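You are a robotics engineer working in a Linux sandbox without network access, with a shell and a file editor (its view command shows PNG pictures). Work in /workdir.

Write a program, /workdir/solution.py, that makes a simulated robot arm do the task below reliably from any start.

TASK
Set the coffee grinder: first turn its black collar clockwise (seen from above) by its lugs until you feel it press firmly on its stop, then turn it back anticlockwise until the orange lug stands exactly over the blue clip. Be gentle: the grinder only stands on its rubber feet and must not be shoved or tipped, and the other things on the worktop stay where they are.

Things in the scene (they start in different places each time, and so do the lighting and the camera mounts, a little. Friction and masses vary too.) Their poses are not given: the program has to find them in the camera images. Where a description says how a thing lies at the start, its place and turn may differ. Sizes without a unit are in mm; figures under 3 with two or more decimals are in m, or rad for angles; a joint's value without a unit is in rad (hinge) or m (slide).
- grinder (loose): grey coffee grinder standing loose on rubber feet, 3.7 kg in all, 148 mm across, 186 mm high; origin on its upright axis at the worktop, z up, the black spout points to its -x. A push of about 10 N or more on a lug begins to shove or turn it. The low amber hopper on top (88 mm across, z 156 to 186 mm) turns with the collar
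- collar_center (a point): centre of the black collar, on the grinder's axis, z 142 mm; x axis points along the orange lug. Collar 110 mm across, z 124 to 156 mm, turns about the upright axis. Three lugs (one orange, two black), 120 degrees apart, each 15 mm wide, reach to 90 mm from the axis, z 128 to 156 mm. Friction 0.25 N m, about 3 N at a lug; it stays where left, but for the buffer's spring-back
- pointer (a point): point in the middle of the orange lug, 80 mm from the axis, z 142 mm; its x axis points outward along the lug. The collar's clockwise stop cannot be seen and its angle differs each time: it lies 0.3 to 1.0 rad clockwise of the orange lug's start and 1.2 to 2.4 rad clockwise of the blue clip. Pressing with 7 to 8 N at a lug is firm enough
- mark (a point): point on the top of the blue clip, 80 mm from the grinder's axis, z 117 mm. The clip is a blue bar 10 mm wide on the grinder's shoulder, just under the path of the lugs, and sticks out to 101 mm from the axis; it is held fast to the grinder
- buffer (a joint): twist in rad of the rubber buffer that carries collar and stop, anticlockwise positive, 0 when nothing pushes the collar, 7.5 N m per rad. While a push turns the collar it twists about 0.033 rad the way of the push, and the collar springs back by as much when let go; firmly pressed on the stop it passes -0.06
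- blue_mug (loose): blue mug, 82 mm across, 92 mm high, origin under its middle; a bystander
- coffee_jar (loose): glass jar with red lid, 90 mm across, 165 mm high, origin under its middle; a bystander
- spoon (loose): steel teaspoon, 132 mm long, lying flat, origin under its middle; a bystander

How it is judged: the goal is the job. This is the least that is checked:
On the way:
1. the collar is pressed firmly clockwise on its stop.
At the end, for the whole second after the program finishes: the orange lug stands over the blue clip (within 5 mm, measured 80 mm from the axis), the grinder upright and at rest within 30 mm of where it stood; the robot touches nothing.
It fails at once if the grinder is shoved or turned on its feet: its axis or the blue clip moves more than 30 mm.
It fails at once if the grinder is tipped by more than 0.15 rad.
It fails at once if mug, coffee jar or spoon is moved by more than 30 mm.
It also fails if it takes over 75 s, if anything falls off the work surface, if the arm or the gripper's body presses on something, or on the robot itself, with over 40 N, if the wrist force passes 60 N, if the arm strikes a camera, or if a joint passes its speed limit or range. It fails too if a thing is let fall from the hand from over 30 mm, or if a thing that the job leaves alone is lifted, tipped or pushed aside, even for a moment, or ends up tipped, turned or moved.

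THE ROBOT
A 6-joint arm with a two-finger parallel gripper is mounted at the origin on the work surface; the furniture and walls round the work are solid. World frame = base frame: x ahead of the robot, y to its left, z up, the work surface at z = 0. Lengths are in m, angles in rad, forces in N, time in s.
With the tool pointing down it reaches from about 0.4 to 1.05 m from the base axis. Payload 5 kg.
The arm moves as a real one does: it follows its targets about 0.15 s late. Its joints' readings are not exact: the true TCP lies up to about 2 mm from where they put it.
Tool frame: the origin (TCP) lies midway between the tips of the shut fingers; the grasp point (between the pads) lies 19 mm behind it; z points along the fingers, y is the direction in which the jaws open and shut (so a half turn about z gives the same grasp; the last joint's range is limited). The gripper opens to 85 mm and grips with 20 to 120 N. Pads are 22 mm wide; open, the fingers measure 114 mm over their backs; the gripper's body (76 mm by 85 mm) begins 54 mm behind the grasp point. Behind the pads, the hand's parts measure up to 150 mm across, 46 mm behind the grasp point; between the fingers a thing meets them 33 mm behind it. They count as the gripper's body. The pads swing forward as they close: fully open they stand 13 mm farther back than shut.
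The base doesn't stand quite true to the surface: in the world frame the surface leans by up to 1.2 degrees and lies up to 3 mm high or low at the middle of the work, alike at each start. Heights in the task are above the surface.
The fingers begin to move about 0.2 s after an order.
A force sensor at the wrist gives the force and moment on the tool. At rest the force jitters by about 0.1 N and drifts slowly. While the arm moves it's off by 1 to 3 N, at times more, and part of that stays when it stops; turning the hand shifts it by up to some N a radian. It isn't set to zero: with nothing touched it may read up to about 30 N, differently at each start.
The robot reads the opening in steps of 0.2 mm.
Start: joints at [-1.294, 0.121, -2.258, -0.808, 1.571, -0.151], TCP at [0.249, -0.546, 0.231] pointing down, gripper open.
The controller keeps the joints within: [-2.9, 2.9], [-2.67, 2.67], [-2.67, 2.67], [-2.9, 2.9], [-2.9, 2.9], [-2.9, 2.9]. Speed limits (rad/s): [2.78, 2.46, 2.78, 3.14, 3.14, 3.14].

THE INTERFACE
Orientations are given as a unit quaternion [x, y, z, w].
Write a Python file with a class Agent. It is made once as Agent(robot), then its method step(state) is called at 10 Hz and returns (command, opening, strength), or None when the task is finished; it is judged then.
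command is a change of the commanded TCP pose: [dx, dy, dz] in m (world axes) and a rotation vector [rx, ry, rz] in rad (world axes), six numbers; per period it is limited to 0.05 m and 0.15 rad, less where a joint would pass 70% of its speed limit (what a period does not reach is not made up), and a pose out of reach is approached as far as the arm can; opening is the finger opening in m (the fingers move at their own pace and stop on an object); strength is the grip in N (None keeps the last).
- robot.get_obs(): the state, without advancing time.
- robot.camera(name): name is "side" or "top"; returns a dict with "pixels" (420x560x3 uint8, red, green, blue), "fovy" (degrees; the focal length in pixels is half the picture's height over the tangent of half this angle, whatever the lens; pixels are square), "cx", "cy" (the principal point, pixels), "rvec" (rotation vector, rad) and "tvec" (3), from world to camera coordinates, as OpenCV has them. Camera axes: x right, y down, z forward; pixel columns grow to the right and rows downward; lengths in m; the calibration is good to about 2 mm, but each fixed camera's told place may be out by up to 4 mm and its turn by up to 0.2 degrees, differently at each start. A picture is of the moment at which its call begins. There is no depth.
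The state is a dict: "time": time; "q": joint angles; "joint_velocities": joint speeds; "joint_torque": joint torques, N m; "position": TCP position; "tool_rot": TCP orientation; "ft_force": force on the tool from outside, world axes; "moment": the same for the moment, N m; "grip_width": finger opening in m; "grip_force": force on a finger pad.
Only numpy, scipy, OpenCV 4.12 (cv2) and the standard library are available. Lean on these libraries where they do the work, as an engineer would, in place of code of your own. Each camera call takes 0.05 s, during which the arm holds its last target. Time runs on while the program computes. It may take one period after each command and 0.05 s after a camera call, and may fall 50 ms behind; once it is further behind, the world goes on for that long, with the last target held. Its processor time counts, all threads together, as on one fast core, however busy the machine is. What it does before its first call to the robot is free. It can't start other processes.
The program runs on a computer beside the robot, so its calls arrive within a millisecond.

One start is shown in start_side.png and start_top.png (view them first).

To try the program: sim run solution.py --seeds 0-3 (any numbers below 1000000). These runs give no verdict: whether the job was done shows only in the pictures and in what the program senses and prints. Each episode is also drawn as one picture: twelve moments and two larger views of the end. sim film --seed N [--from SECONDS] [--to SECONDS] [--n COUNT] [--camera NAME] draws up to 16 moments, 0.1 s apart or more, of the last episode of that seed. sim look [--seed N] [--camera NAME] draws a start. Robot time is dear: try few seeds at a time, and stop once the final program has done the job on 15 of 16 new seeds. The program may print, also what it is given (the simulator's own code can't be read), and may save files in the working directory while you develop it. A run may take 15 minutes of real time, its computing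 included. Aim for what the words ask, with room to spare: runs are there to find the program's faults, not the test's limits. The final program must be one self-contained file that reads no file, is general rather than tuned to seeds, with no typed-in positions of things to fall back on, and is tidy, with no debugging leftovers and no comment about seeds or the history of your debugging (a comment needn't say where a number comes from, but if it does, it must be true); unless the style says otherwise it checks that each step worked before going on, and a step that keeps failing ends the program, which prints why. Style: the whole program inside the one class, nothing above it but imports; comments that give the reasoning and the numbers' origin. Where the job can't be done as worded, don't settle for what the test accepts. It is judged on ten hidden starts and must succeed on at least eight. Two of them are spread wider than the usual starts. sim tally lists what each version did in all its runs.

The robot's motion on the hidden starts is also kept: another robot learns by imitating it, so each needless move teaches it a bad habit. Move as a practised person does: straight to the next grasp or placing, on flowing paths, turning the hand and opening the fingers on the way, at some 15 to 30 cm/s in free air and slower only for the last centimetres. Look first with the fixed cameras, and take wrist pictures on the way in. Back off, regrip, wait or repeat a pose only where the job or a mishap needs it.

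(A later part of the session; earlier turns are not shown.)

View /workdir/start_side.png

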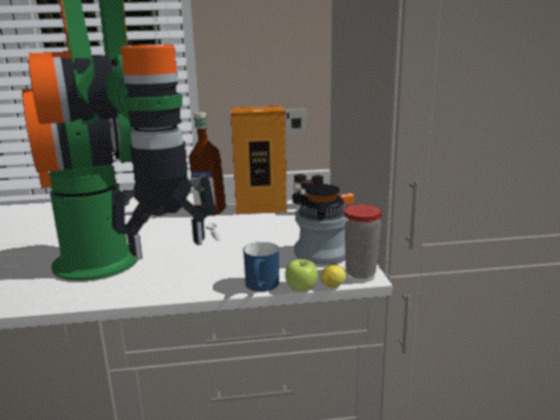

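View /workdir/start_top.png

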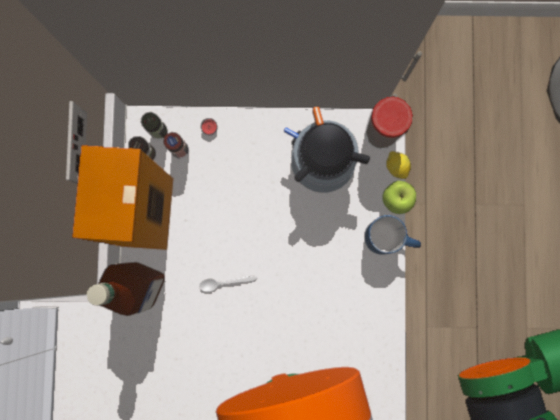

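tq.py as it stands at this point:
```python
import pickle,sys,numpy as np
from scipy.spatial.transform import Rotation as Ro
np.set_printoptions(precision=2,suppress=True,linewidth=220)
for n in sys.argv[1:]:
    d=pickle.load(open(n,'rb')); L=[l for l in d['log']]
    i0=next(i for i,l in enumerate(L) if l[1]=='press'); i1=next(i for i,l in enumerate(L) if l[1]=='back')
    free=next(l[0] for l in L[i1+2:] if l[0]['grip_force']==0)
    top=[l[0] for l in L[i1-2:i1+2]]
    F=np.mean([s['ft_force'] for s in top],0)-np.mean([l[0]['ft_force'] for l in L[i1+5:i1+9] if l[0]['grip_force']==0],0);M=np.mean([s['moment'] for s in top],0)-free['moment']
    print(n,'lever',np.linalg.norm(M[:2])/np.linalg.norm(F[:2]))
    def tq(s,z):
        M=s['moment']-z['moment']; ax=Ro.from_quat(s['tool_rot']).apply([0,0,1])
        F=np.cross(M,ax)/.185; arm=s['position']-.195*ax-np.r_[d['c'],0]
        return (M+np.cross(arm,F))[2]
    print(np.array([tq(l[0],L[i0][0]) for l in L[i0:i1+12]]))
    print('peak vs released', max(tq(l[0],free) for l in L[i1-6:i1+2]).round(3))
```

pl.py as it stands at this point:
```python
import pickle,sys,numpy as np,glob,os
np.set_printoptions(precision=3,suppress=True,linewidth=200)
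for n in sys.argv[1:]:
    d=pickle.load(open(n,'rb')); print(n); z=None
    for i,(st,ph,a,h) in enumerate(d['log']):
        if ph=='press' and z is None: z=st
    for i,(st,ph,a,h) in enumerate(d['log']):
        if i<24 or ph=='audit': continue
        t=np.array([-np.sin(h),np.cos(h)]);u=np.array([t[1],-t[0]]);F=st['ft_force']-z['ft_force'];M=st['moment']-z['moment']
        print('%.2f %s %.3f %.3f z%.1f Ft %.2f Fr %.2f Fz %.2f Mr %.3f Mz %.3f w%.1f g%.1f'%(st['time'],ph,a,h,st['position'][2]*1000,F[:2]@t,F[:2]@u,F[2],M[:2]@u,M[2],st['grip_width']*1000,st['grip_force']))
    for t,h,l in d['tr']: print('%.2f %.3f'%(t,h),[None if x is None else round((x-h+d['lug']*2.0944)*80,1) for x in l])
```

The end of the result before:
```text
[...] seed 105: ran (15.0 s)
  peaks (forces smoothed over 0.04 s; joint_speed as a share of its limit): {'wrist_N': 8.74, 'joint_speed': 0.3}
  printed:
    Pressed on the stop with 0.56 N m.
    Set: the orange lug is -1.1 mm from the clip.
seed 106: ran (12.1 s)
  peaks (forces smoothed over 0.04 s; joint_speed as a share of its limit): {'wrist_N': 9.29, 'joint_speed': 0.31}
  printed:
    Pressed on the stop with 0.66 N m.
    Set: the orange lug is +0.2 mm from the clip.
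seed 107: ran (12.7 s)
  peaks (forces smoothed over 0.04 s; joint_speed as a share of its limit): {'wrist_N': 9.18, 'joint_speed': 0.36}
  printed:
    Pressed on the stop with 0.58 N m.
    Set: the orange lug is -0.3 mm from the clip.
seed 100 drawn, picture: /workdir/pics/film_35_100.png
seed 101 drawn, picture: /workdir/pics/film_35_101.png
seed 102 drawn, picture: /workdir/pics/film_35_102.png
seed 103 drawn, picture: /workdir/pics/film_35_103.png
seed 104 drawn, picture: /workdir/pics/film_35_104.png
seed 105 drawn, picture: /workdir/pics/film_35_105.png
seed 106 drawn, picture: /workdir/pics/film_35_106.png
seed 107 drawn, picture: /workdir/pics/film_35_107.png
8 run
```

```bash
cd /workdir; mkdir -p old; mv logs/* old; sim run dev.py --seeds 100-101; sim run dev.py --seeds 104
```

View /workdir/pics/film_35_101.png

View /workdir/pics/film_35_104.png

```text
seed 100: ran (15.4 s)
  peaks (forces smoothed over 0.04 s; joint_speed as a share of its limit): {'wrist_N': 12.77, 'joint_speed': 0.37}
  printed:
    press True net 0.588 raw 0.659 turned 1.01 t 8.4
    Pressed on the stop with 0.59 N m.
    Set: the orange lug is -0.2 mm from the clip.
    seen at start True tracks [2, 2, 2, 2, 2, 2]
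    AUDIT t=12.8 lug 2 lean 0.00 ok True moved [ 0.  -1.1] err -0.2 mm; clip tip None
    /workdir/logs/561_012.pkl
seed 101: ran (27.75 s)
  peaks (forces smoothed over 0.04 s; joint_speed as a share of its limit): {'wrist_N': 4.8, 'joint_speed': 0.29}
  printed:
    press False net 0.389 raw 0.389 turned 0.15 t 6.2
    press False net 0.451 raw 0.451 turned 0.26 t 7.5
    press False net 0.503 raw 0.503 turned 0.33 t 8.8
    press False net 0.469 raw 0.578 turned 0.43 t 10.2
    press False net 0.503 raw 0.632 turned 0.51 t 11.4
    press False net 0.532 raw 0.681 turned 0.57 t 12.8
    press False net 0.540 raw 0.718 turned 0.63 t 14.1
    press False net 0.512 raw 0.750 turned 0.70 t 15.3
    press False net 0.504 raw 0.805 turned 0.77 t 16.6
    press False net 0.486 raw 0.850 turned 0.85 t 17.9
    press False net 0.486 raw 0.900 turned 0.93 t 19.2
    press True net 0.551 raw 1.007 turned 0.96 t 19.8
    Pressed on the stop with 0.55 N m.
    Set: the orange lug is -0.1 mm from the clip.
    seen at start True tracks [2, 2, 2, 2, 2]
    AUDIT t=24.4 lug 1 lean 0.00 ok True moved [-0.2  0.7] err 0.1 mm; clip tip None
    /workdir/logs/528_095.pkl
seed 100 drawn, picture: /workdir/pics/film_37_100.png
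seed 101 drawn, picture: /workdir/pics/film_37_101.png
2 run
seed 104: ran (33.75 s)
  peaks (forces smoothed over 0.04 s; joint_speed as a share of its limit): {'wrist_N': 11.76, 'joint_speed': 0.37}
  printed:
    press True net 0.598 raw 0.598 turned 0.94 t 8.2
    Pressed on the stop with 0.60 N m.
    Giving up: the orange lug could not be set over the clip
    seen at start False tracks [2, 2, 2, 2, 2]
    AUDIT t=31.1 lug 1 lean 0.00 ok True moved [-0.4  0. ] err -42.8 mm; clip tip -0.9
    /workdir/logs/581_019.pkl
seed 104 drawn, picture: /workdir/pics/film_38_104.png
1 run
```

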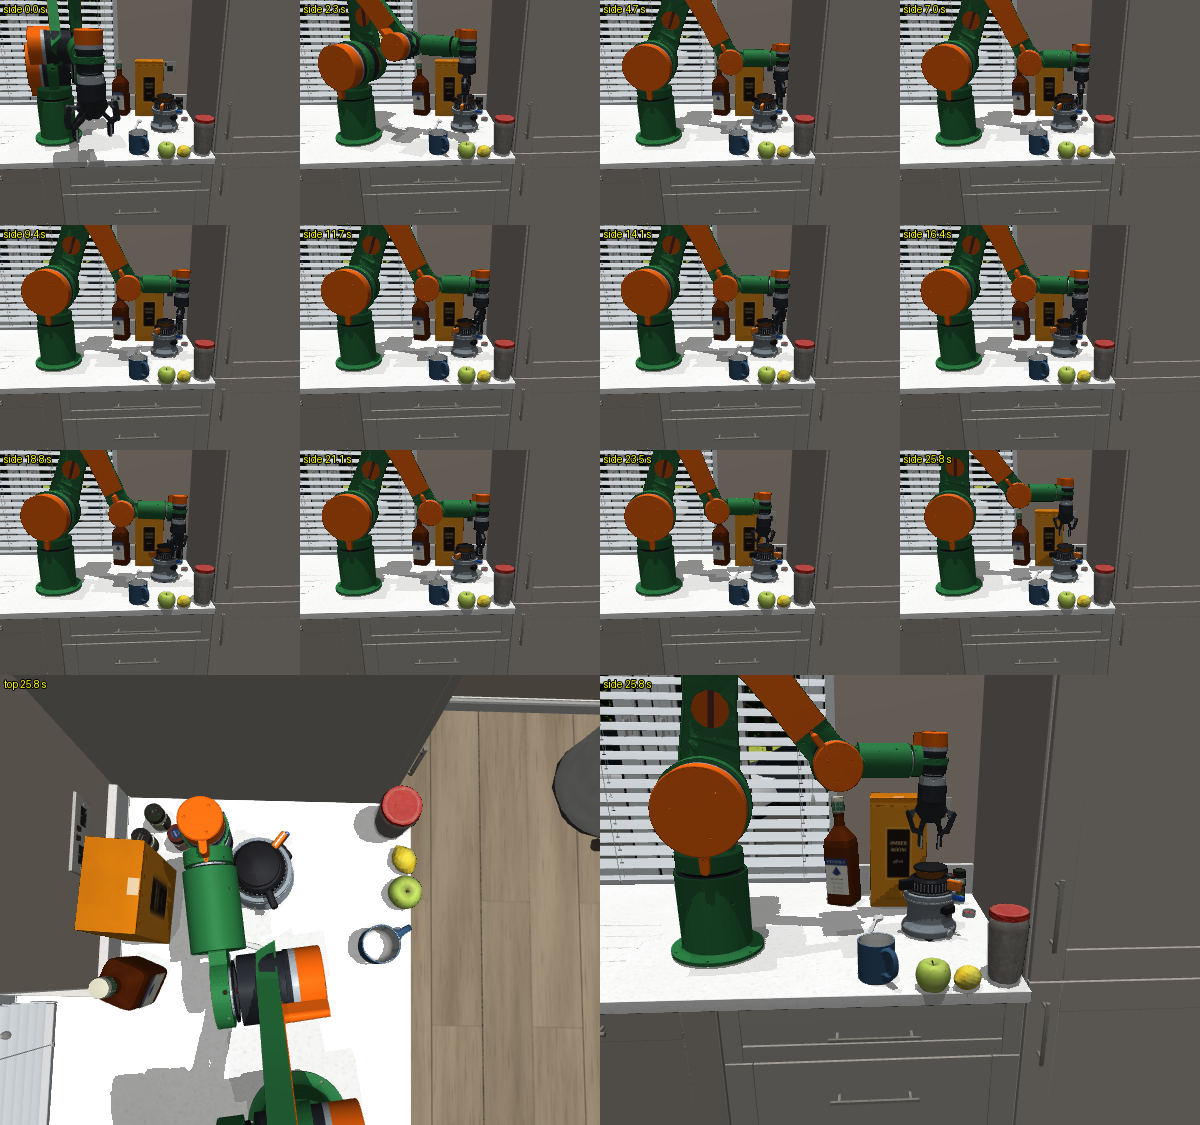

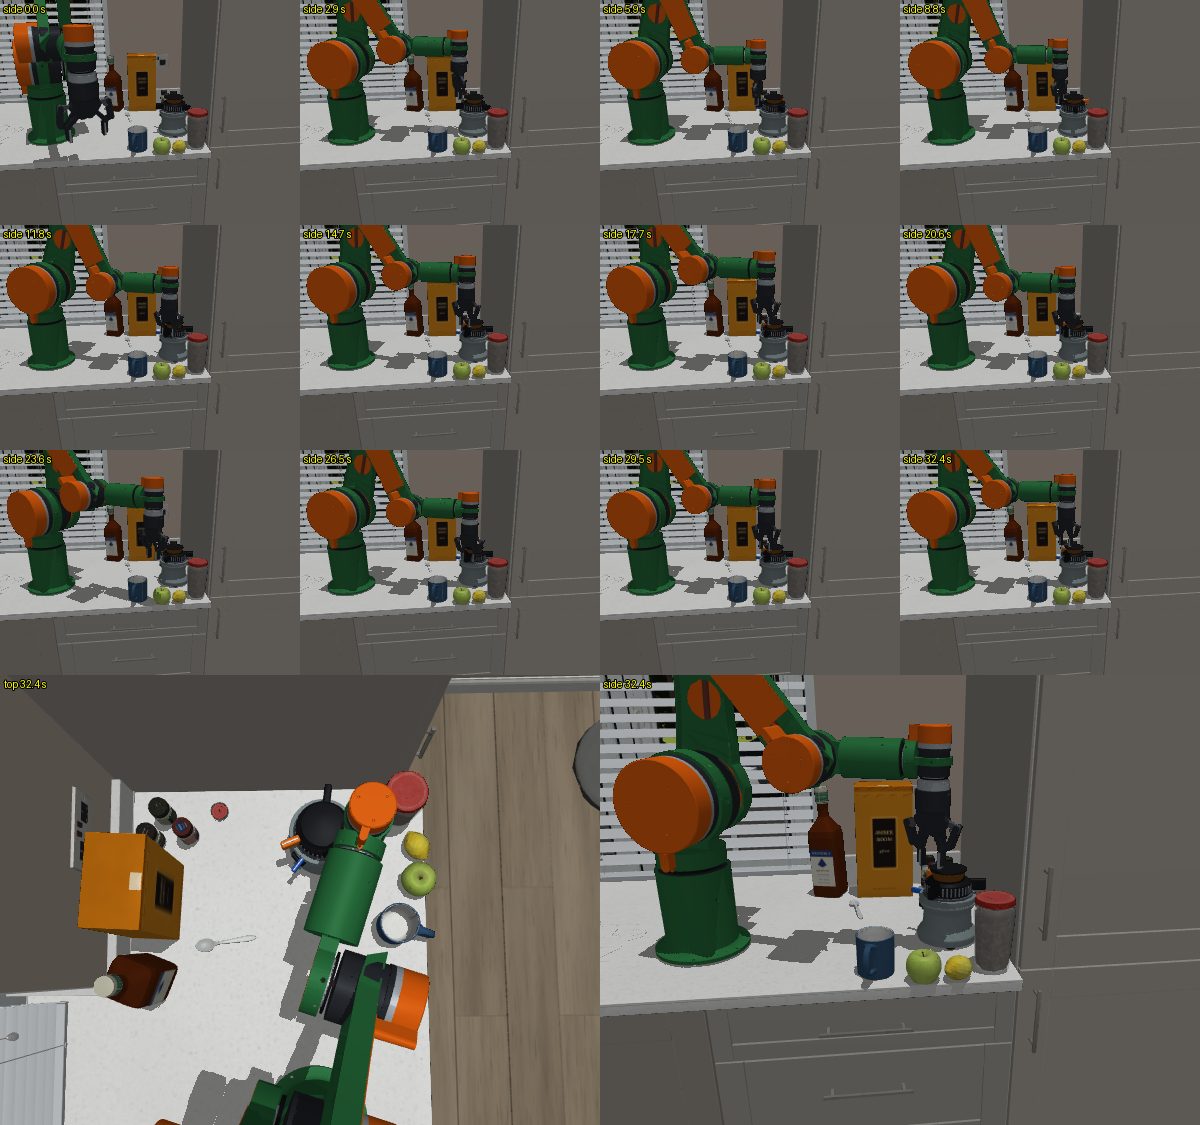

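```bash
cd /workdir; python3 tq.py logs/528*;  python3 pl.py logs/528* | awk 'NR>10 && (NR<50|| NR%5==0 || (NR>160&&NR<190))'; python3 pl.py logs/561* | sed -n 52,100p; python3 - <<'E'
import pickle,cv2,numpy as np
d=pickle.load(open('logs/581_019.pkl','rb'))
ims=[cv2.resize(p[2][90:230,230:380,::-1],None,fx=4,fy=4,interpolation=cv2.INTER_CUBIC) for p in (d['pics'][0],d['pics'][4],d['pics'][-1])]
cv2.imwrite('z.png',np.hstack(ims))
im=d['pics'][-1][2].astype(int); print((im[...,2]-im[...,0])[170:190,266:288])
E
```

View /workdir/z.png

```text
logs/528_095.pkl lever 0.1863238923883575
[ 0.    0.01  0.03  0.03  0.04  0.05  0.07  0.16  0.36  0.38  0.38  0.38  0.39  0.4   0.41  0.4   0.39  0.39  0.4   0.39  0.39  0.4   0.41  0.41  0.41  0.41  0.42  0.43  0.43  0.43  0.44  0.45  0.45  0.45  0.46  0.47
  0.48  0.47  0.47  0.48  0.5   0.5   0.5   0.5   0.5   0.51  0.5   0.52  0.54  0.54  0.54  0.54  0.55  0.56  0.56  0.55  0.56  0.59  0.57  0.58  0.58  0.6   0.61  0.59  0.6   0.61  0.62  0.62  0.61  0.63  0.64  0.64
  0.63  0.64  0.65  0.65  0.64  0.64  0.65  0.66  0.68  0.67  0.67  0.69  0.69  0.68  0.68  0.69  0.69  0.69  0.68  0.69  0.71  0.71  0.7   0.71  0.72  0.72  0.72  0.72  0.73  0.74  0.72  0.72  0.72  0.75  0.74  0.74
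  0.74  0.75  0.76  0.75  0.76  0.77  0.77  0.76  0.77  0.78  0.79  0.8   0.78  0.79  0.81  0.81  0.8   0.82  0.82  0.83  0.81  0.81  0.83  0.85  0.85  0.83  0.85  0.86  0.86  0.85  0.85  0.87  0.89  0.87  0.86  0.87
  0.9   0.9   0.88  0.89  0.91  0.91  0.9   0.91  0.92  0.99  0.99  1.    1.    0.96  0.79  0.6   0.56  0.53  0.47  0.15  0.07  0.01 -0.06]
peak vs released 0.4
3.35 start 6.489 6.313 z205.0 Ft -0.61 Fr 0.87 Fz 0.16 Mr 0.020 Mz 0.006 w38.0 g0.0
3.45 start 6.489 6.414 z201.3 Ft -0.27 Fr 1.17 Fz -0.09 Mr 0.021 Mz 0.013 w38.0 g0.0
3.55 start 6.489 6.461 z194.0 Ft -0.66 Fr 0.15 Fz 0.25 Mr 0.015 Mz 0.008 w38.0 g0.0
3.65 start 6.489 6.471 z185.5 Ft 0.05 Fr 0.47 Fz 0.39 Mr -0.004 Mz 0.014 w38.0 g0.0
3.75 start 6.489 6.471 z175.1 Ft 0.60 Fr 0.08 Fz 1.02 Mr -0.008 Mz 0.012 w38.0 g0.0
3.85 start 6.489 6.474 z164.1 Ft 0.28 Fr 0.37 Fz 0.55 Mr 0.002 Mz 0.000 w38.0 g0.0
3.95 start 6.489 6.478 z154.1 Ft 0.12 Fr -0.76 Fz -0.47 Mr -0.007 Mz 0.006 w38.0 g0.0
4.05 start 6.489 6.482 z145.7 Ft 0.39 Fr -0.21 Fz -0.67 Mr -0.003 Mz 0.010 w38.0 g0.0
4.15 start 6.489 6.484 z139.6 Ft -0.66 Fr 1.04 Fz -0.56 Mr -0.005 Mz 0.005 w38.0 g0.0
4.25 press 6.464 6.485 z136.5 Ft 0.00 Fr 0.00 Fz 0.00 Mr 0.000 Mz 0.000 w38.0 g0.0
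4.35 press 6.439 6.484 z136.5 Ft -0.10 Fr 0.34 Fz -0.26 Mr -0.011 Mz 0.013 w38.0 g0.0
4.45 press 6.414 6.479 z137.1 Ft 0.32 Fr 0.10 Fz -0.76 Mr 0.020 Mz 0.017 w38.0 g0.0
4.55 press 6.389 6.456 z137.3 Ft 0.27 Fr -0.43 Fz 0.40 Mr 0.001 Mz 0.026 w38.0 g0.0
4.65 press 6.364 6.426 z137.4 Ft -0.18 Fr 0.38 Fz 0.05 Mr -0.002 Mz 0.040 w38.0 g0.0
4.75 press 6.339 6.397 z137.3 Ft -0.33 Fr 0.40 Fz -0.01 Mr 0.001 Mz 0.051 w38.0 g0.0
4.85 press 6.314 6.371 z137.1 Ft 0.31 Fr -0.26 Fz 0.65 Mr 0.007 Mz 0.063 w38.0 g0.0
4.95 press 6.289 6.346 z136.9 Ft 1.29 Fr 0.17 Fz 0.70 Mr 0.201 Mz 0.080 w38.0 g0.5
5.05 press 6.284 6.323 z136.8 Ft 2.57 Fr 0.28 Fz 2.17 Mr 0.566 Mz 0.124 w38.0 g1.4
5.15 press 6.284 6.300 z136.7 Ft 3.11 Fr -0.27 Fz 2.99 Mr 0.606 Mz 0.132 w38.0 g1.5
5.25 press 6.284 6.286 z136.5 Ft 3.05 Fr 0.42 Fz 3.08 Mr 0.613 Mz 0.131 w38.0 g1.5
5.35 press 6.284 6.282 z136.5 Ft 2.95 Fr 0.37 Fz 3.40 Mr 0.620 Mz 0.125 w38.0 g1.5
5.45 press 6.248 6.282 z136.5 Ft 2.99 Fr 0.07 Fz 3.59 Mr 0.618 Mz 0.134 w38.0 g1.5
5.55 press 6.248 6.279 z136.5 Ft 2.46 Fr 0.21 Fz 2.57 Mr 0.616 Mz 0.144 w38.0 g1.5
5.65 press 6.248 6.262 z136.2 Ft 3.27 Fr 0.59 Fz 3.05 Mr 0.623 Mz 0.152 w38.0 g1.5
5.75 press 6.248 6.247 z136.0 Ft 3.89 Fr 1.04 Fz 2.70 Mr 0.634 Mz 0.144 w38.0 g1.5
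5.85 press 6.210 6.243 z136.0 Ft 3.25 Fr 0.35 Fz 1.79 Mr 0.588 Mz 0.151 w38.0 g1.4
5.95 press 6.210 6.242 z136.2 Ft 2.80 Fr -1.75 Fz 0.46 Mr 0.537 Mz 0.169 w38.0 g1.4
6.05 press 6.210 6.225 z136.1 Ft 3.58 Fr -0.74 Fz 1.35 Mr 0.561 Mz 0.170 w38.0 g1.4
6.15 press 6.210 6.209 z136.3 Ft 2.89 Fr -0.43 Fz 0.47 Mr 0.532 Mz 0.176 w38.0 g1.4
6.25 press 6.185 6.205 z136.3 Ft 3.23 Fr -0.83 Fz -1.00 Mr 0.491 Mz 0.185 w38.0 g1.4
6.35 press 6.172 6.205 z136.3 Ft 3.14 Fr -1.14 Fz -1.16 Mr 0.481 Mz 0.199 w38.0 g1.4
6.45 press 6.172 6.193 z136.3 Ft 2.19 Fr -0.69 Fz -1.03 Mr 0.478 Mz 0.211 w38.0 g1.4
6.55 press 6.172 6.176 z136.3 Ft 2.85 Fr -1.39 Fz -0.78 Mr 0.468 Mz 0.220 w38.0 g1.4
6.65 press 6.172 6.168 z136.4 Ft 2.72 Fr -1.49 Fz -1.41 Mr 0.450 Mz 0.226 w38.0 g1.3
6.75 press 6.136 6.167 z136.4 Ft 3.07 Fr -1.77 Fz -1.90 Mr 0.429 Mz 0.229 w38.0 g1.3
6.85 press 6.136 6.165 z136.4 Ft 2.97 Fr -2.56 Fz -1.50 Mr 0.432 Mz 0.241 w38.0 g1.3
6.95 press 6.136 6.149 z136.4 Ft 2.44 Fr -2.17 Fz -1.10 Mr 0.442 Mz 0.245 w38.0 g1.3
7.05 press 6.136 6.134 z136.4 Ft 3.11 Fr -1.52 Fz -1.45 Mr 0.450 Mz 0.244 w38.0 g1.3
7.15 press 6.103 6.131 z136.5 Ft 2.66 Fr -2.32 Fz -2.38 Mr 0.416 Mz 0.258 w38.0 g1.3
7.25 press 6.103 6.129 z136.5 Ft 2.98 Fr -2.38 Fz -1.60 Mr 0.435 Mz 0.259 w38.0 g1.3
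7.75 press 6.074 6.086 z136.5 Ft 2.94 Fr -2.57 Fz -1.06 Mr 0.460 Mz 0.286 w38.0 g1.3
8.25 press 6.048 6.056 z136.4 Ft 3.05 Fr -2.01 Fz -0.13 Mr 0.475 Mz 0.300 w38.0 g1.3
8.75 press 6.026 6.023 z136.5 Ft 2.84 Fr -1.86 Fz 0.23 Mr 0.494 Mz 0.308 w38.0 g1.3
9.25 press 5.989 5.985 z136.6 Ft 2.77 Fr -2.14 Fz -0.22 Mr 0.483 Mz 0.339 w38.0 g1.3
9.75 press 5.926 5.952 z136.6 Ft 2.82 Fr -2.34 Fz -0.16 Mr 0.474 Mz 0.355 w38.0 g1.3
10.25 press 5.898 5.921 z136.5 Ft 3.11 Fr -2.20 Fz 0.03 Mr 0.495 Mz 0.378 w38.0 g1.3
10.75 press 5.872 5.893 z136.5 Ft 2.66 Fr -2.11 Fz 0.76 Mr 0.523 Mz 0.390 w38.0 g1.3
11.25 press 5.849 5.857 z136.4 Ft 2.36 Fr -2.62 Fz 2.25 Mr 0.562 Mz 0.404 w38.0 g1.4
11.75 press 5.827 5.824 z136.5 Ft 2.73 Fr -1.72 Fz 2.90 Mr 0.597 Mz 0.405 w38.0 g1.4
12.25 press 5.805 5.803 z136.4 Ft 2.95 Fr -1.15 Fz 2.61 Mr 0.605 Mz 0.427 w38.0 g1.4
12.75 press 5.762 5.784 z136.5 Ft 3.28 Fr -1.90 Fz 1.58 Mr 0.563 Mz 0.446 w38.0 g1.4
13.25 press 5.747 5.762 z136.5 Ft 3.15 Fr -1.77 Fz 1.11 Mr 0.570 Mz 0.448 w38.0 g1.4
13.75 press 5.731 5.743 z136.5 Ft 3.40 Fr -1.74 Fz 1.55 Mr 0.580 Mz 0.472 w38.0 g1.4
14.25 press 5.708 5.715 z136.4 Ft 3.24 Fr -2.09 Fz 2.69 Mr 0.602 Mz 0.480 w38.0 g1.4
14.75 press 5.683 5.693 z136.4 Ft 2.78 Fr -2.27 Fz 2.61 Mr 0.601 Mz 0.505 w38.0 g1.4
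15.25 press 5.663 5.661 z136.4 Ft 3.09 Fr -1.23 Fz 2.08 Mr 0.616 Mz 0.503 w38.0 g1.4
15.75 press 5.635 5.631 z136.6 Ft 3.11 Fr -2.02 Fz 1.14 Mr 0.573 Mz 0.526 w38.0 g1.4
16.25 press 5.586 5.606 z136.5 Ft 3.06 Fr -1.80 Fz 0.68 Mr 0.572 Mz 0.545 w38.0 g1.4
16.75 press 5.558 5.582 z136.5 Ft 3.08 Fr -2.22 Fz 1.12 Mr 0.589 Mz 0.573 w38.0 g1.4
17.25 press 5.531 5.554 z136.5 Ft 3.75 Fr -2.48 Fz 1.04 Mr 0.593 Mz 0.581 w38.0 g1.4
17.75 press 5.506 5.516 z136.4 Ft 2.75 Fr -2.25 Fz 2.94 Mr 0.621 Mz 0.600 w38.0 g1.4
18.25 press 5.475 5.477 z136.4 Ft 3.40 Fr -1.69 Fz 2.76 Mr 0.657 Mz 0.617 w38.0 g1.4
18.35 press 5.475 5.473 z136.6 Ft 3.23 Fr -1.76 Fz 0.87 Mr 0.596 Mz 0.628 w38.0 g1.4
18.45 press 5.448 5.472 z136.6 Ft 3.33 Fr -2.09 Fz 0.43 Mr 0.576 Mz 0.627 w38.0 g1.4
18.55 press 5.448 5.472 z136.6 Ft 2.80 Fr -1.67 Fz 0.49 Mr 0.593 Mz 0.630 w38.0 g1.4
18.65 press 5.448 5.460 z136.4 Ft 2.56 Fr -2.15 Fz 2.60 Mr 0.628 Mz 0.641 w38.0 g1.4
18.75 press 5.448 5.448 z136.4 Ft 3.17 Fr -0.71 Fz 3.24 Mr 0.661 Mz 0.624 w38.0 g1.4
18.85 press 5.424 5.445 z136.6 Ft 2.81 Fr -2.25 Fz 0.50 Mr 0.576 Mz 0.646 w38.0 g1.4
18.95 press 5.424 5.445 z136.5 Ft 3.29 Fr -1.48 Fz 0.73 Mr 0.598 Mz 0.646 w38.0 g1.4
19.05 press 5.424 5.434 z136.4 Ft 3.50 Fr -1.71 Fz 2.51 Mr 0.636 Mz 0.647 w38.0 g1.4
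19.15 press 5.424 5.424 z136.4 Ft 2.73 Fr -1.00 Fz 2.49 Mr 0.666 Mz 0.639 w38.0 g1.4
19.25 press 5.399 5.422 z136.6 Ft 3.18 Fr -2.00 Fz 0.58 Mr 0.594 Mz 0.653 w38.0 g1.4
19.35 press 5.397 5.421 z136.5 Ft 3.21 Fr -1.88 Fz 0.09 Mr 0.606 Mz 0.661 w38.0 g1.4
19.45 press 5.397 5.410 z136.4 Ft 3.07 Fr -1.71 Fz 2.88 Mr 0.637 Mz 0.662 w38.0 g1.4
19.55 press 5.397 5.398 z136.4 Ft 3.98 Fr -1.41 Fz 2.71 Mr 0.782 Mz 0.670 w38.0 g1.7
19.65 press 5.397 5.395 z136.6 Ft 4.23 Fr -2.43 Fz 0.07 Mr 0.743 Mz 0.684 w38.0 g1.8
19.75 back 5.412 5.395 z136.6 Ft 3.99 Fr -2.31 Fz -0.09 Mr 0.734 Mz 0.701 w38.0 g1.8
19.85 back 5.442 5.395 z136.6 Ft 4.10 Fr -2.14 Fz 0.01 Mr 0.736 Mz 0.693 w38.0 g1.8
19.95 back 5.487 5.396 z136.6 Ft 3.89 Fr -0.78 Fz 1.00 Mr 0.757 Mz 0.651 w38.0 g1.7
20.05 back 5.547 5.415 z136.6 Ft 2.88 Fr -0.04 Fz 0.53 Mr 0.466 Mz 0.602 w38.0 g0.9
20.15 back 5.622 5.457 z136.6 Ft 1.01 Fr -0.04 Fz 0.70 Mr 0.101 Mz 0.562 w38.0 g0.0
20.25 back 5.712 5.510 z136.4 Ft 0.41 Fr -0.64 Fz -0.22 Mr 0.103 Mz 0.521 w38.0 g0.0
20.35 back 5.812 5.576 z136.3 Ft 0.81 Fr -0.16 Fz 0.15 Mr 0.092 Mz 0.492 w38.0 g0.0
20.45 back 5.912 5.658 z136.3 Ft 0.71 Fr -0.53 Fz -1.79 Mr 0.086 Mz 0.435 w38.0 g0.0
20.55 back 6.012 5.751 z136.2 Ft -1.06 Fr -0.78 Fz -0.47 Mr -0.468 Mz 0.345 w38.0 g1.5
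20.65 back 6.112 5.848 z136.2 Ft -1.82 Fr -0.08 Fz 1.13 Mr -0.515 Mz 0.284 w38.0 g1.5
20.75 back 6.212 5.948 z136.1 Ft -1.86 Fr 0.26 Fz 0.64 Mr -0.536 Mz 0.233 w38.0 g1.5
20.85 back 6.312 6.047 z136.2 Ft -2.82 Fr -0.81 Fz -0.24 Mr -0.557 Mz 0.163 w38.0 g1.6
20.95 back 6.412 6.147 z136.2 Ft -3.94 Fr 1.82 Fz -0.19 Mr -0.583 Mz 0.132 w38.0 g1.6
21.05 back 6.512 6.247 z136.2 Ft -5.67 Fr 0.64 Fz -0.80 Mr -0.599 Mz 0.086 w38.0 g1.6
21.15 back 6.612 6.347 z136.2 Ft -3.51 Fr 0.88 Fz -1.68 Mr -0.623 Mz 0.052 w38.0 g1.6
21.25 back 6.712 6.447 z136.1 Ft -4.18 Fr 2.15 Fz -2.72 Mr -0.646 Mz 0.010 w38.0 g1.6
21.75 back 7.212 6.945 z135.8 Ft -3.32 Fr 2.02 Fz -2.74 Mr -0.626 Mz -0.156 w38.0 g1.6
22.30 back 7.689 7.480 z136.0 Ft -4.26 Fr 0.90 Fz -2.59 Mr -0.668 Mz -0.145 w38.0 g1.6
22.90 back 7.886 7.806 z136.1 Ft -4.86 Fr -0.40 Fz -2.74 Mr -0.610 Mz -0.065 w38.0 g1.5
23.45 back 7.924 7.918 z136.5 Ft -3.42 Fr -1.66 Fz -2.81 Mr -0.505 Mz -0.063 w38.0 g1.4
23.95 up 7.790 7.889 z142.4 Ft 0.11 Fr -0.59 Fz -0.96 Mr -0.045 Mz -0.036 w38.0 g0.0
22.15 7.346 [np.float64(-10.4), None, np.float64(-11.4)]
7.45 press 9.023 9.088 z136.3 Ft 4.46 Fr 4.49 Fz -1.24 Mr 0.794 Mz -0.010 w38.0 g2.1
7.55 press 8.998 9.063 z136.3 Ft 4.01 Fr 4.13 Fz -0.62 Mr 0.783 Mz -0.006 w38.0 g2.1
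7.65 press 8.973 9.038 z136.3 Ft 5.49 Fr 4.65 Fz -1.22 Mr 0.793 Mz -0.004 w38.0 g2.1
7.75 press 8.948 9.013 z136.3 Ft 5.70 Fr 4.00 Fz -1.14 Mr 0.794 Mz -0.011 w38.0 g2.2
7.85 press 8.923 8.988 z136.3 Ft 5.04 Fr 4.58 Fz -0.95 Mr 0.809 Mz -0.014 w38.0 g2.2
7.95 press 8.898 8.963 z136.3 Ft 4.82 Fr 4.37 Fz -0.10 Mr 0.809 Mz -0.016 w38.0 g2.2
8.05 press 8.904 8.939 z136.3 Ft 6.12 Fr 5.60 Fz 0.16 Mr 1.134 Mz -0.019 w38.0 g3.0
8.15 press 8.904 8.917 z136.2 Ft 8.68 Fr 6.85 Fz 1.52 Mr 1.488 Mz -0.022 w38.0 g3.9
8.25 press 8.904 8.909 z136.2 Ft 9.35 Fr 7.79 Fz 3.29 Mr 1.662 Mz -0.036 w38.0 g4.3
8.35 press 8.904 8.909 z136.2 Ft 9.32 Fr 7.29 Fz 2.62 Mr 1.655 Mz -0.033 w38.0 g4.3
8.45 back 8.919 8.909 z136.2 Ft 9.18 Fr 7.35 Fz 2.60 Mr 1.652 Mz -0.032 w38.0 g4.3
8.55 back 8.949 8.909 z136.2 Ft 9.19 Fr 7.50 Fz 2.82 Mr 1.654 Mz -0.034 w38.0 g4.3
8.65 back 8.994 8.911 z136.2 Ft 8.75 Fr 9.56 Fz 3.93 Mr 1.700 Mz -0.058 w38.0 g4.3
8.75 back 9.054 8.928 z136.1 Ft 6.87 Fr 5.20 Fz -0.26 Mr 1.207 Mz -0.030 w38.0 g3.2
8.85 back 9.129 8.964 z136.1 Ft 3.84 Fr 1.87 Fz -2.22 Mr 0.400 Mz 0.012 w38.0 g1.1
8.95 back 9.219 9.015 z136.5 Ft 0.14 Fr 0.19 Fz 1.46 Mr -0.005 Mz 0.030 w38.0 g0.0
9.05 back 9.319 9.083 z136.7 Ft 0.79 Fr 0.47 Fz 1.07 Mr -0.004 Mz 0.032 w38.0 g0.0
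9.15 back 9.419 9.167 z136.8 Ft 1.00 Fr 2.00 Fz -0.06 Mr 0.002 Mz 0.032 w38.0 g0.0
9.25 back 9.519 9.263 z136.8 Ft -2.99 Fr 0.06 Fz 0.60 Mr -0.421 Mz -0.008 w38.0 g1.0
9.35 back 9.619 9.362 z136.9 Ft -2.30 Fr -3.91 Fz -2.18 Mr -0.456 Mz -0.057 w38.0 g1.4
9.45 back 9.719 9.464 z137.0 Ft -2.32 Fr -3.26 Fz 2.31 Mr -0.455 Mz -0.058 w38.0 g1.4
9.55 back 9.819 9.563 z137.0 Ft -2.40 Fr -4.15 Fz -0.42 Mr -0.468 Mz -0.057 w38.0 g1.4
9.65 back 9.919 9.661 z137.1 Ft -2.15 Fr -2.19 Fz 1.16 Mr -0.475 Mz -0.054 w38.0 g1.3
9.75 back 10.019 9.761 z137.2 Ft -2.68 Fr -2.11 Fz 0.19 Mr -0.482 Mz -0.056 w38.0 g1.3
9.85 back 10.119 9.863 z137.2 Ft -1.81 Fr -1.59 Fz 1.31 Mr -0.511 Mz -0.062 w38.0 g1.3
9.95 back 10.219 9.964 z137.1 Ft -4.19 Fr -1.94 Fz 2.88 Mr -0.509 Mz -0.065 w38.0 g1.3
10.05 back 10.319 10.064 z137.1 Ft -3.86 Fr -1.12 Fz 2.64 Mr -0.509 Mz -0.062 w38.0 g1.3
10.15 back 10.419 10.165 z137.0 Ft -2.71 Fr -1.35 Fz 0.97 Mr -0.510 Mz -0.075 w38.0 g1.3
10.25 back 10.519 10.266 z137.0 Ft -3.19 Fr -2.49 Fz 1.40 Mr -0.522 Mz -0.083 w38.0 g1.3
10.40 back 10.615 10.401 z137.0 Ft -4.09 Fr -1.48 Fz 3.73 Mr -0.541 Mz -0.075 w38.0 g1.4
10.50 back 10.690 10.472 z136.7 Ft -2.08 Fr -1.06 Fz 1.95 Mr -0.536 Mz -0.088 w38.0 g1.3
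10.65 back 10.749 10.596 z136.9 Ft -3.66 Fr -1.84 Fz 1.74 Mr -0.526 Mz -0.089 w38.0 g1.4
10.75 back 10.796 10.657 z136.8 Ft -5.10 Fr -1.53 Fz 3.73 Mr -0.554 Mz -0.096 w38.0 g1.3
10.90 back 10.833 10.739 z136.8 Ft -3.66 Fr -1.94 Fz 3.24 Mr -0.559 Mz -0.098 w38.0 g1.4
11.00 back 10.863 10.776 z136.8 Ft -2.81 Fr -2.42 Fz 3.12 Mr -0.529 Mz -0.109 w38.0 g1.3
11.15 back 10.888 10.827 z136.7 Ft -3.00 Fr -3.12 Fz 1.74 Mr -0.464 Mz -0.124 w38.0 g1.2
11.25 back 10.908 10.850 z136.6 Ft -3.27 Fr -2.70 Fz 2.00 Mr -0.489 Mz -0.125 w38.0 g1.2
11.40 back 10.925 10.884 z136.6 Ft -2.73 Fr -2.73 Fz 1.37 Mr -0.466 Mz -0.131 w38.0 g1.2
11.50 back 10.939 10.900 z136.5 Ft -2.38 Fr -3.35 Fz 2.01 Mr -0.466 Mz -0.131 w38.0 g1.2
11.60 back 10.941 10.917 z136.5 Ft -3.13 Fr -2.84 Fz 1.16 Mr -0.455 Mz -0.134 w38.0 g1.2
11.70 back 10.941 10.932 z136.5 Ft -2.86 Fr -3.27 Fz 0.28 Mr -0.458 Mz -0.125 w38.0 g1.2
11.80 back 10.941 10.941 z136.5 Ft -3.42 Fr -1.95 Fz 1.61 Mr -0.510 Mz -0.120 w38.0 g1.3
11.90 up 10.927 10.942 z136.5 Ft -3.26 Fr -1.51 Fz 2.13 Mr -0.549 Mz -0.106 w38.0 g1.3
12.00 up 10.894 10.942 z136.4 Ft -3.44 Fr -1.37 Fz 2.58 Mr -0.564 Mz -0.096 w38.0 g1.4
12.10 up 10.854 10.941 z136.6 Ft -3.19 Fr -0.12 Fz 0.76 Mr -0.503 Mz -0.083 w38.0 g1.3
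12.20 up 10.821 10.911 z137.6 Ft -0.88 Fr -0.27 Fz -0.24 Mr -0.071 Mz -0.069 w38.0 g0.2
12.30 up 10.807 10.859 z143.0 Ft -1.43 Fr -0.10 Fz -0.14 Mr -0.026 Mz -0.066 w38.0 g0.0
12.40 up 10.807 10.825 z154.9 Ft -0.37 Fr 0.63 Fz 0.45 Mr -0.028 Mz -0.063 w38.0 g0.0
12.50 up 10.807 10.805 z170.0 Ft -0.83 Fr -1.50 Fz -0.18 Mr -0.025 Mz -0.064 w38.0 g0.0
[[ -5  -5  -7  -4  -4  -5  -2   0   2   1   2   3   7   9  11  12  13  10
    9   8   7   9]
 [ -5  -6 -10  -7  -5  -5  -4   0   1   4   0   1   5   6   8  12  11  11
   11  10  10  10]
 [ -5  -5  -5  -7  -5  -4  -4  -3  -2   2   3   0   1   4   6   9  12  12
   13  11  12   9]
 [ -6  -5  -7 -10  -6  -2  -4  -4   0  -3   3   0   2   1   4   6  13  16
   14  13  10  10]
 [ -6  -5 -11  -7  -6  -4  -5  -4  -3   0   0   2   3   2   5  17  45  45
   26  14  13  14]
 [ -8  -6  -7  -5  -4  -4  -4  -3  -4  -4   1  -2   2   5  19  65  95  78
   50  28  17  15]
 [ -7  -4  -5  -3  -6  -5  -6  -3  -4  -4  -1  -1   4  12  55  96  90  64
   57  54  28  14]
 [ -6  -5  -4  -5  -3  -5  -5  -7  -5  -4  -3  -1   7  37  83  87  60  60
   86  92  48  16]
 [ -4  -6  -4  -5  -6  -4  -5  -4  -6  -5  -2   2  24  75  91  71  59  85
  110  97  42  12]
 [ -5  -6  -4  -6  -4  -4  -6  -6  -4  -5   0  13  58  91  74  57  78 107
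  112  73  23   6]
 [ -5  -7  -6  -7  -6  -5  -6  -6  -5  -3   5  39  90  79  52  67 102 113
   86  45   9   5]
 [ -6  -5  -7  -9  -7  -5  -5  -5  -5  -1  22  73  86  62  60  93 115  98
   55  14   6   5]
 [ -7  -7  -8  -8  -9  -6  -4  -6  -3  11  54  86  69  66  90 113 100  58
   23   5   4   2]
 [ -7  -8  -7  -7  -9  -6  -4  -4   4  43  79  69  62  87 115 104  55  18
    7   4   4   6]
 [ -6  -6  -6  -6  -5  -8  -5  -1  31  80  75  48  66 103 110  66  21   5
    3   4   5   7]
 [ -5  -5  -6  -6  -5  -5  -8   6  60  91  61  54  88 105  68  29   5  -2
   -2  -1   5   4]
 [ -5  -5  -5  -5  -5  -5  -4   7  58  86  75  89 108  73  23   3  -1  -4
   -3  -3  -2   3]
 [ -5  -5  -5  -6  -5  -4  -5   1  33  82 103 116  85  30   3  -5  -2  -4
   -6  -6  -4  -1]
 [ -5  -4  -5  -5  -5  -5  -5  -3   9  41  81  86  39   8  -4  -5  -4  -5
   -5  -6  -4  -2]
 [ -5  -5  -4  -5  -5  -5  -6  -5  -3   8  24  27  10  -2  -4  -6  -4  -5
   -6  -6  -3  -5]]
```

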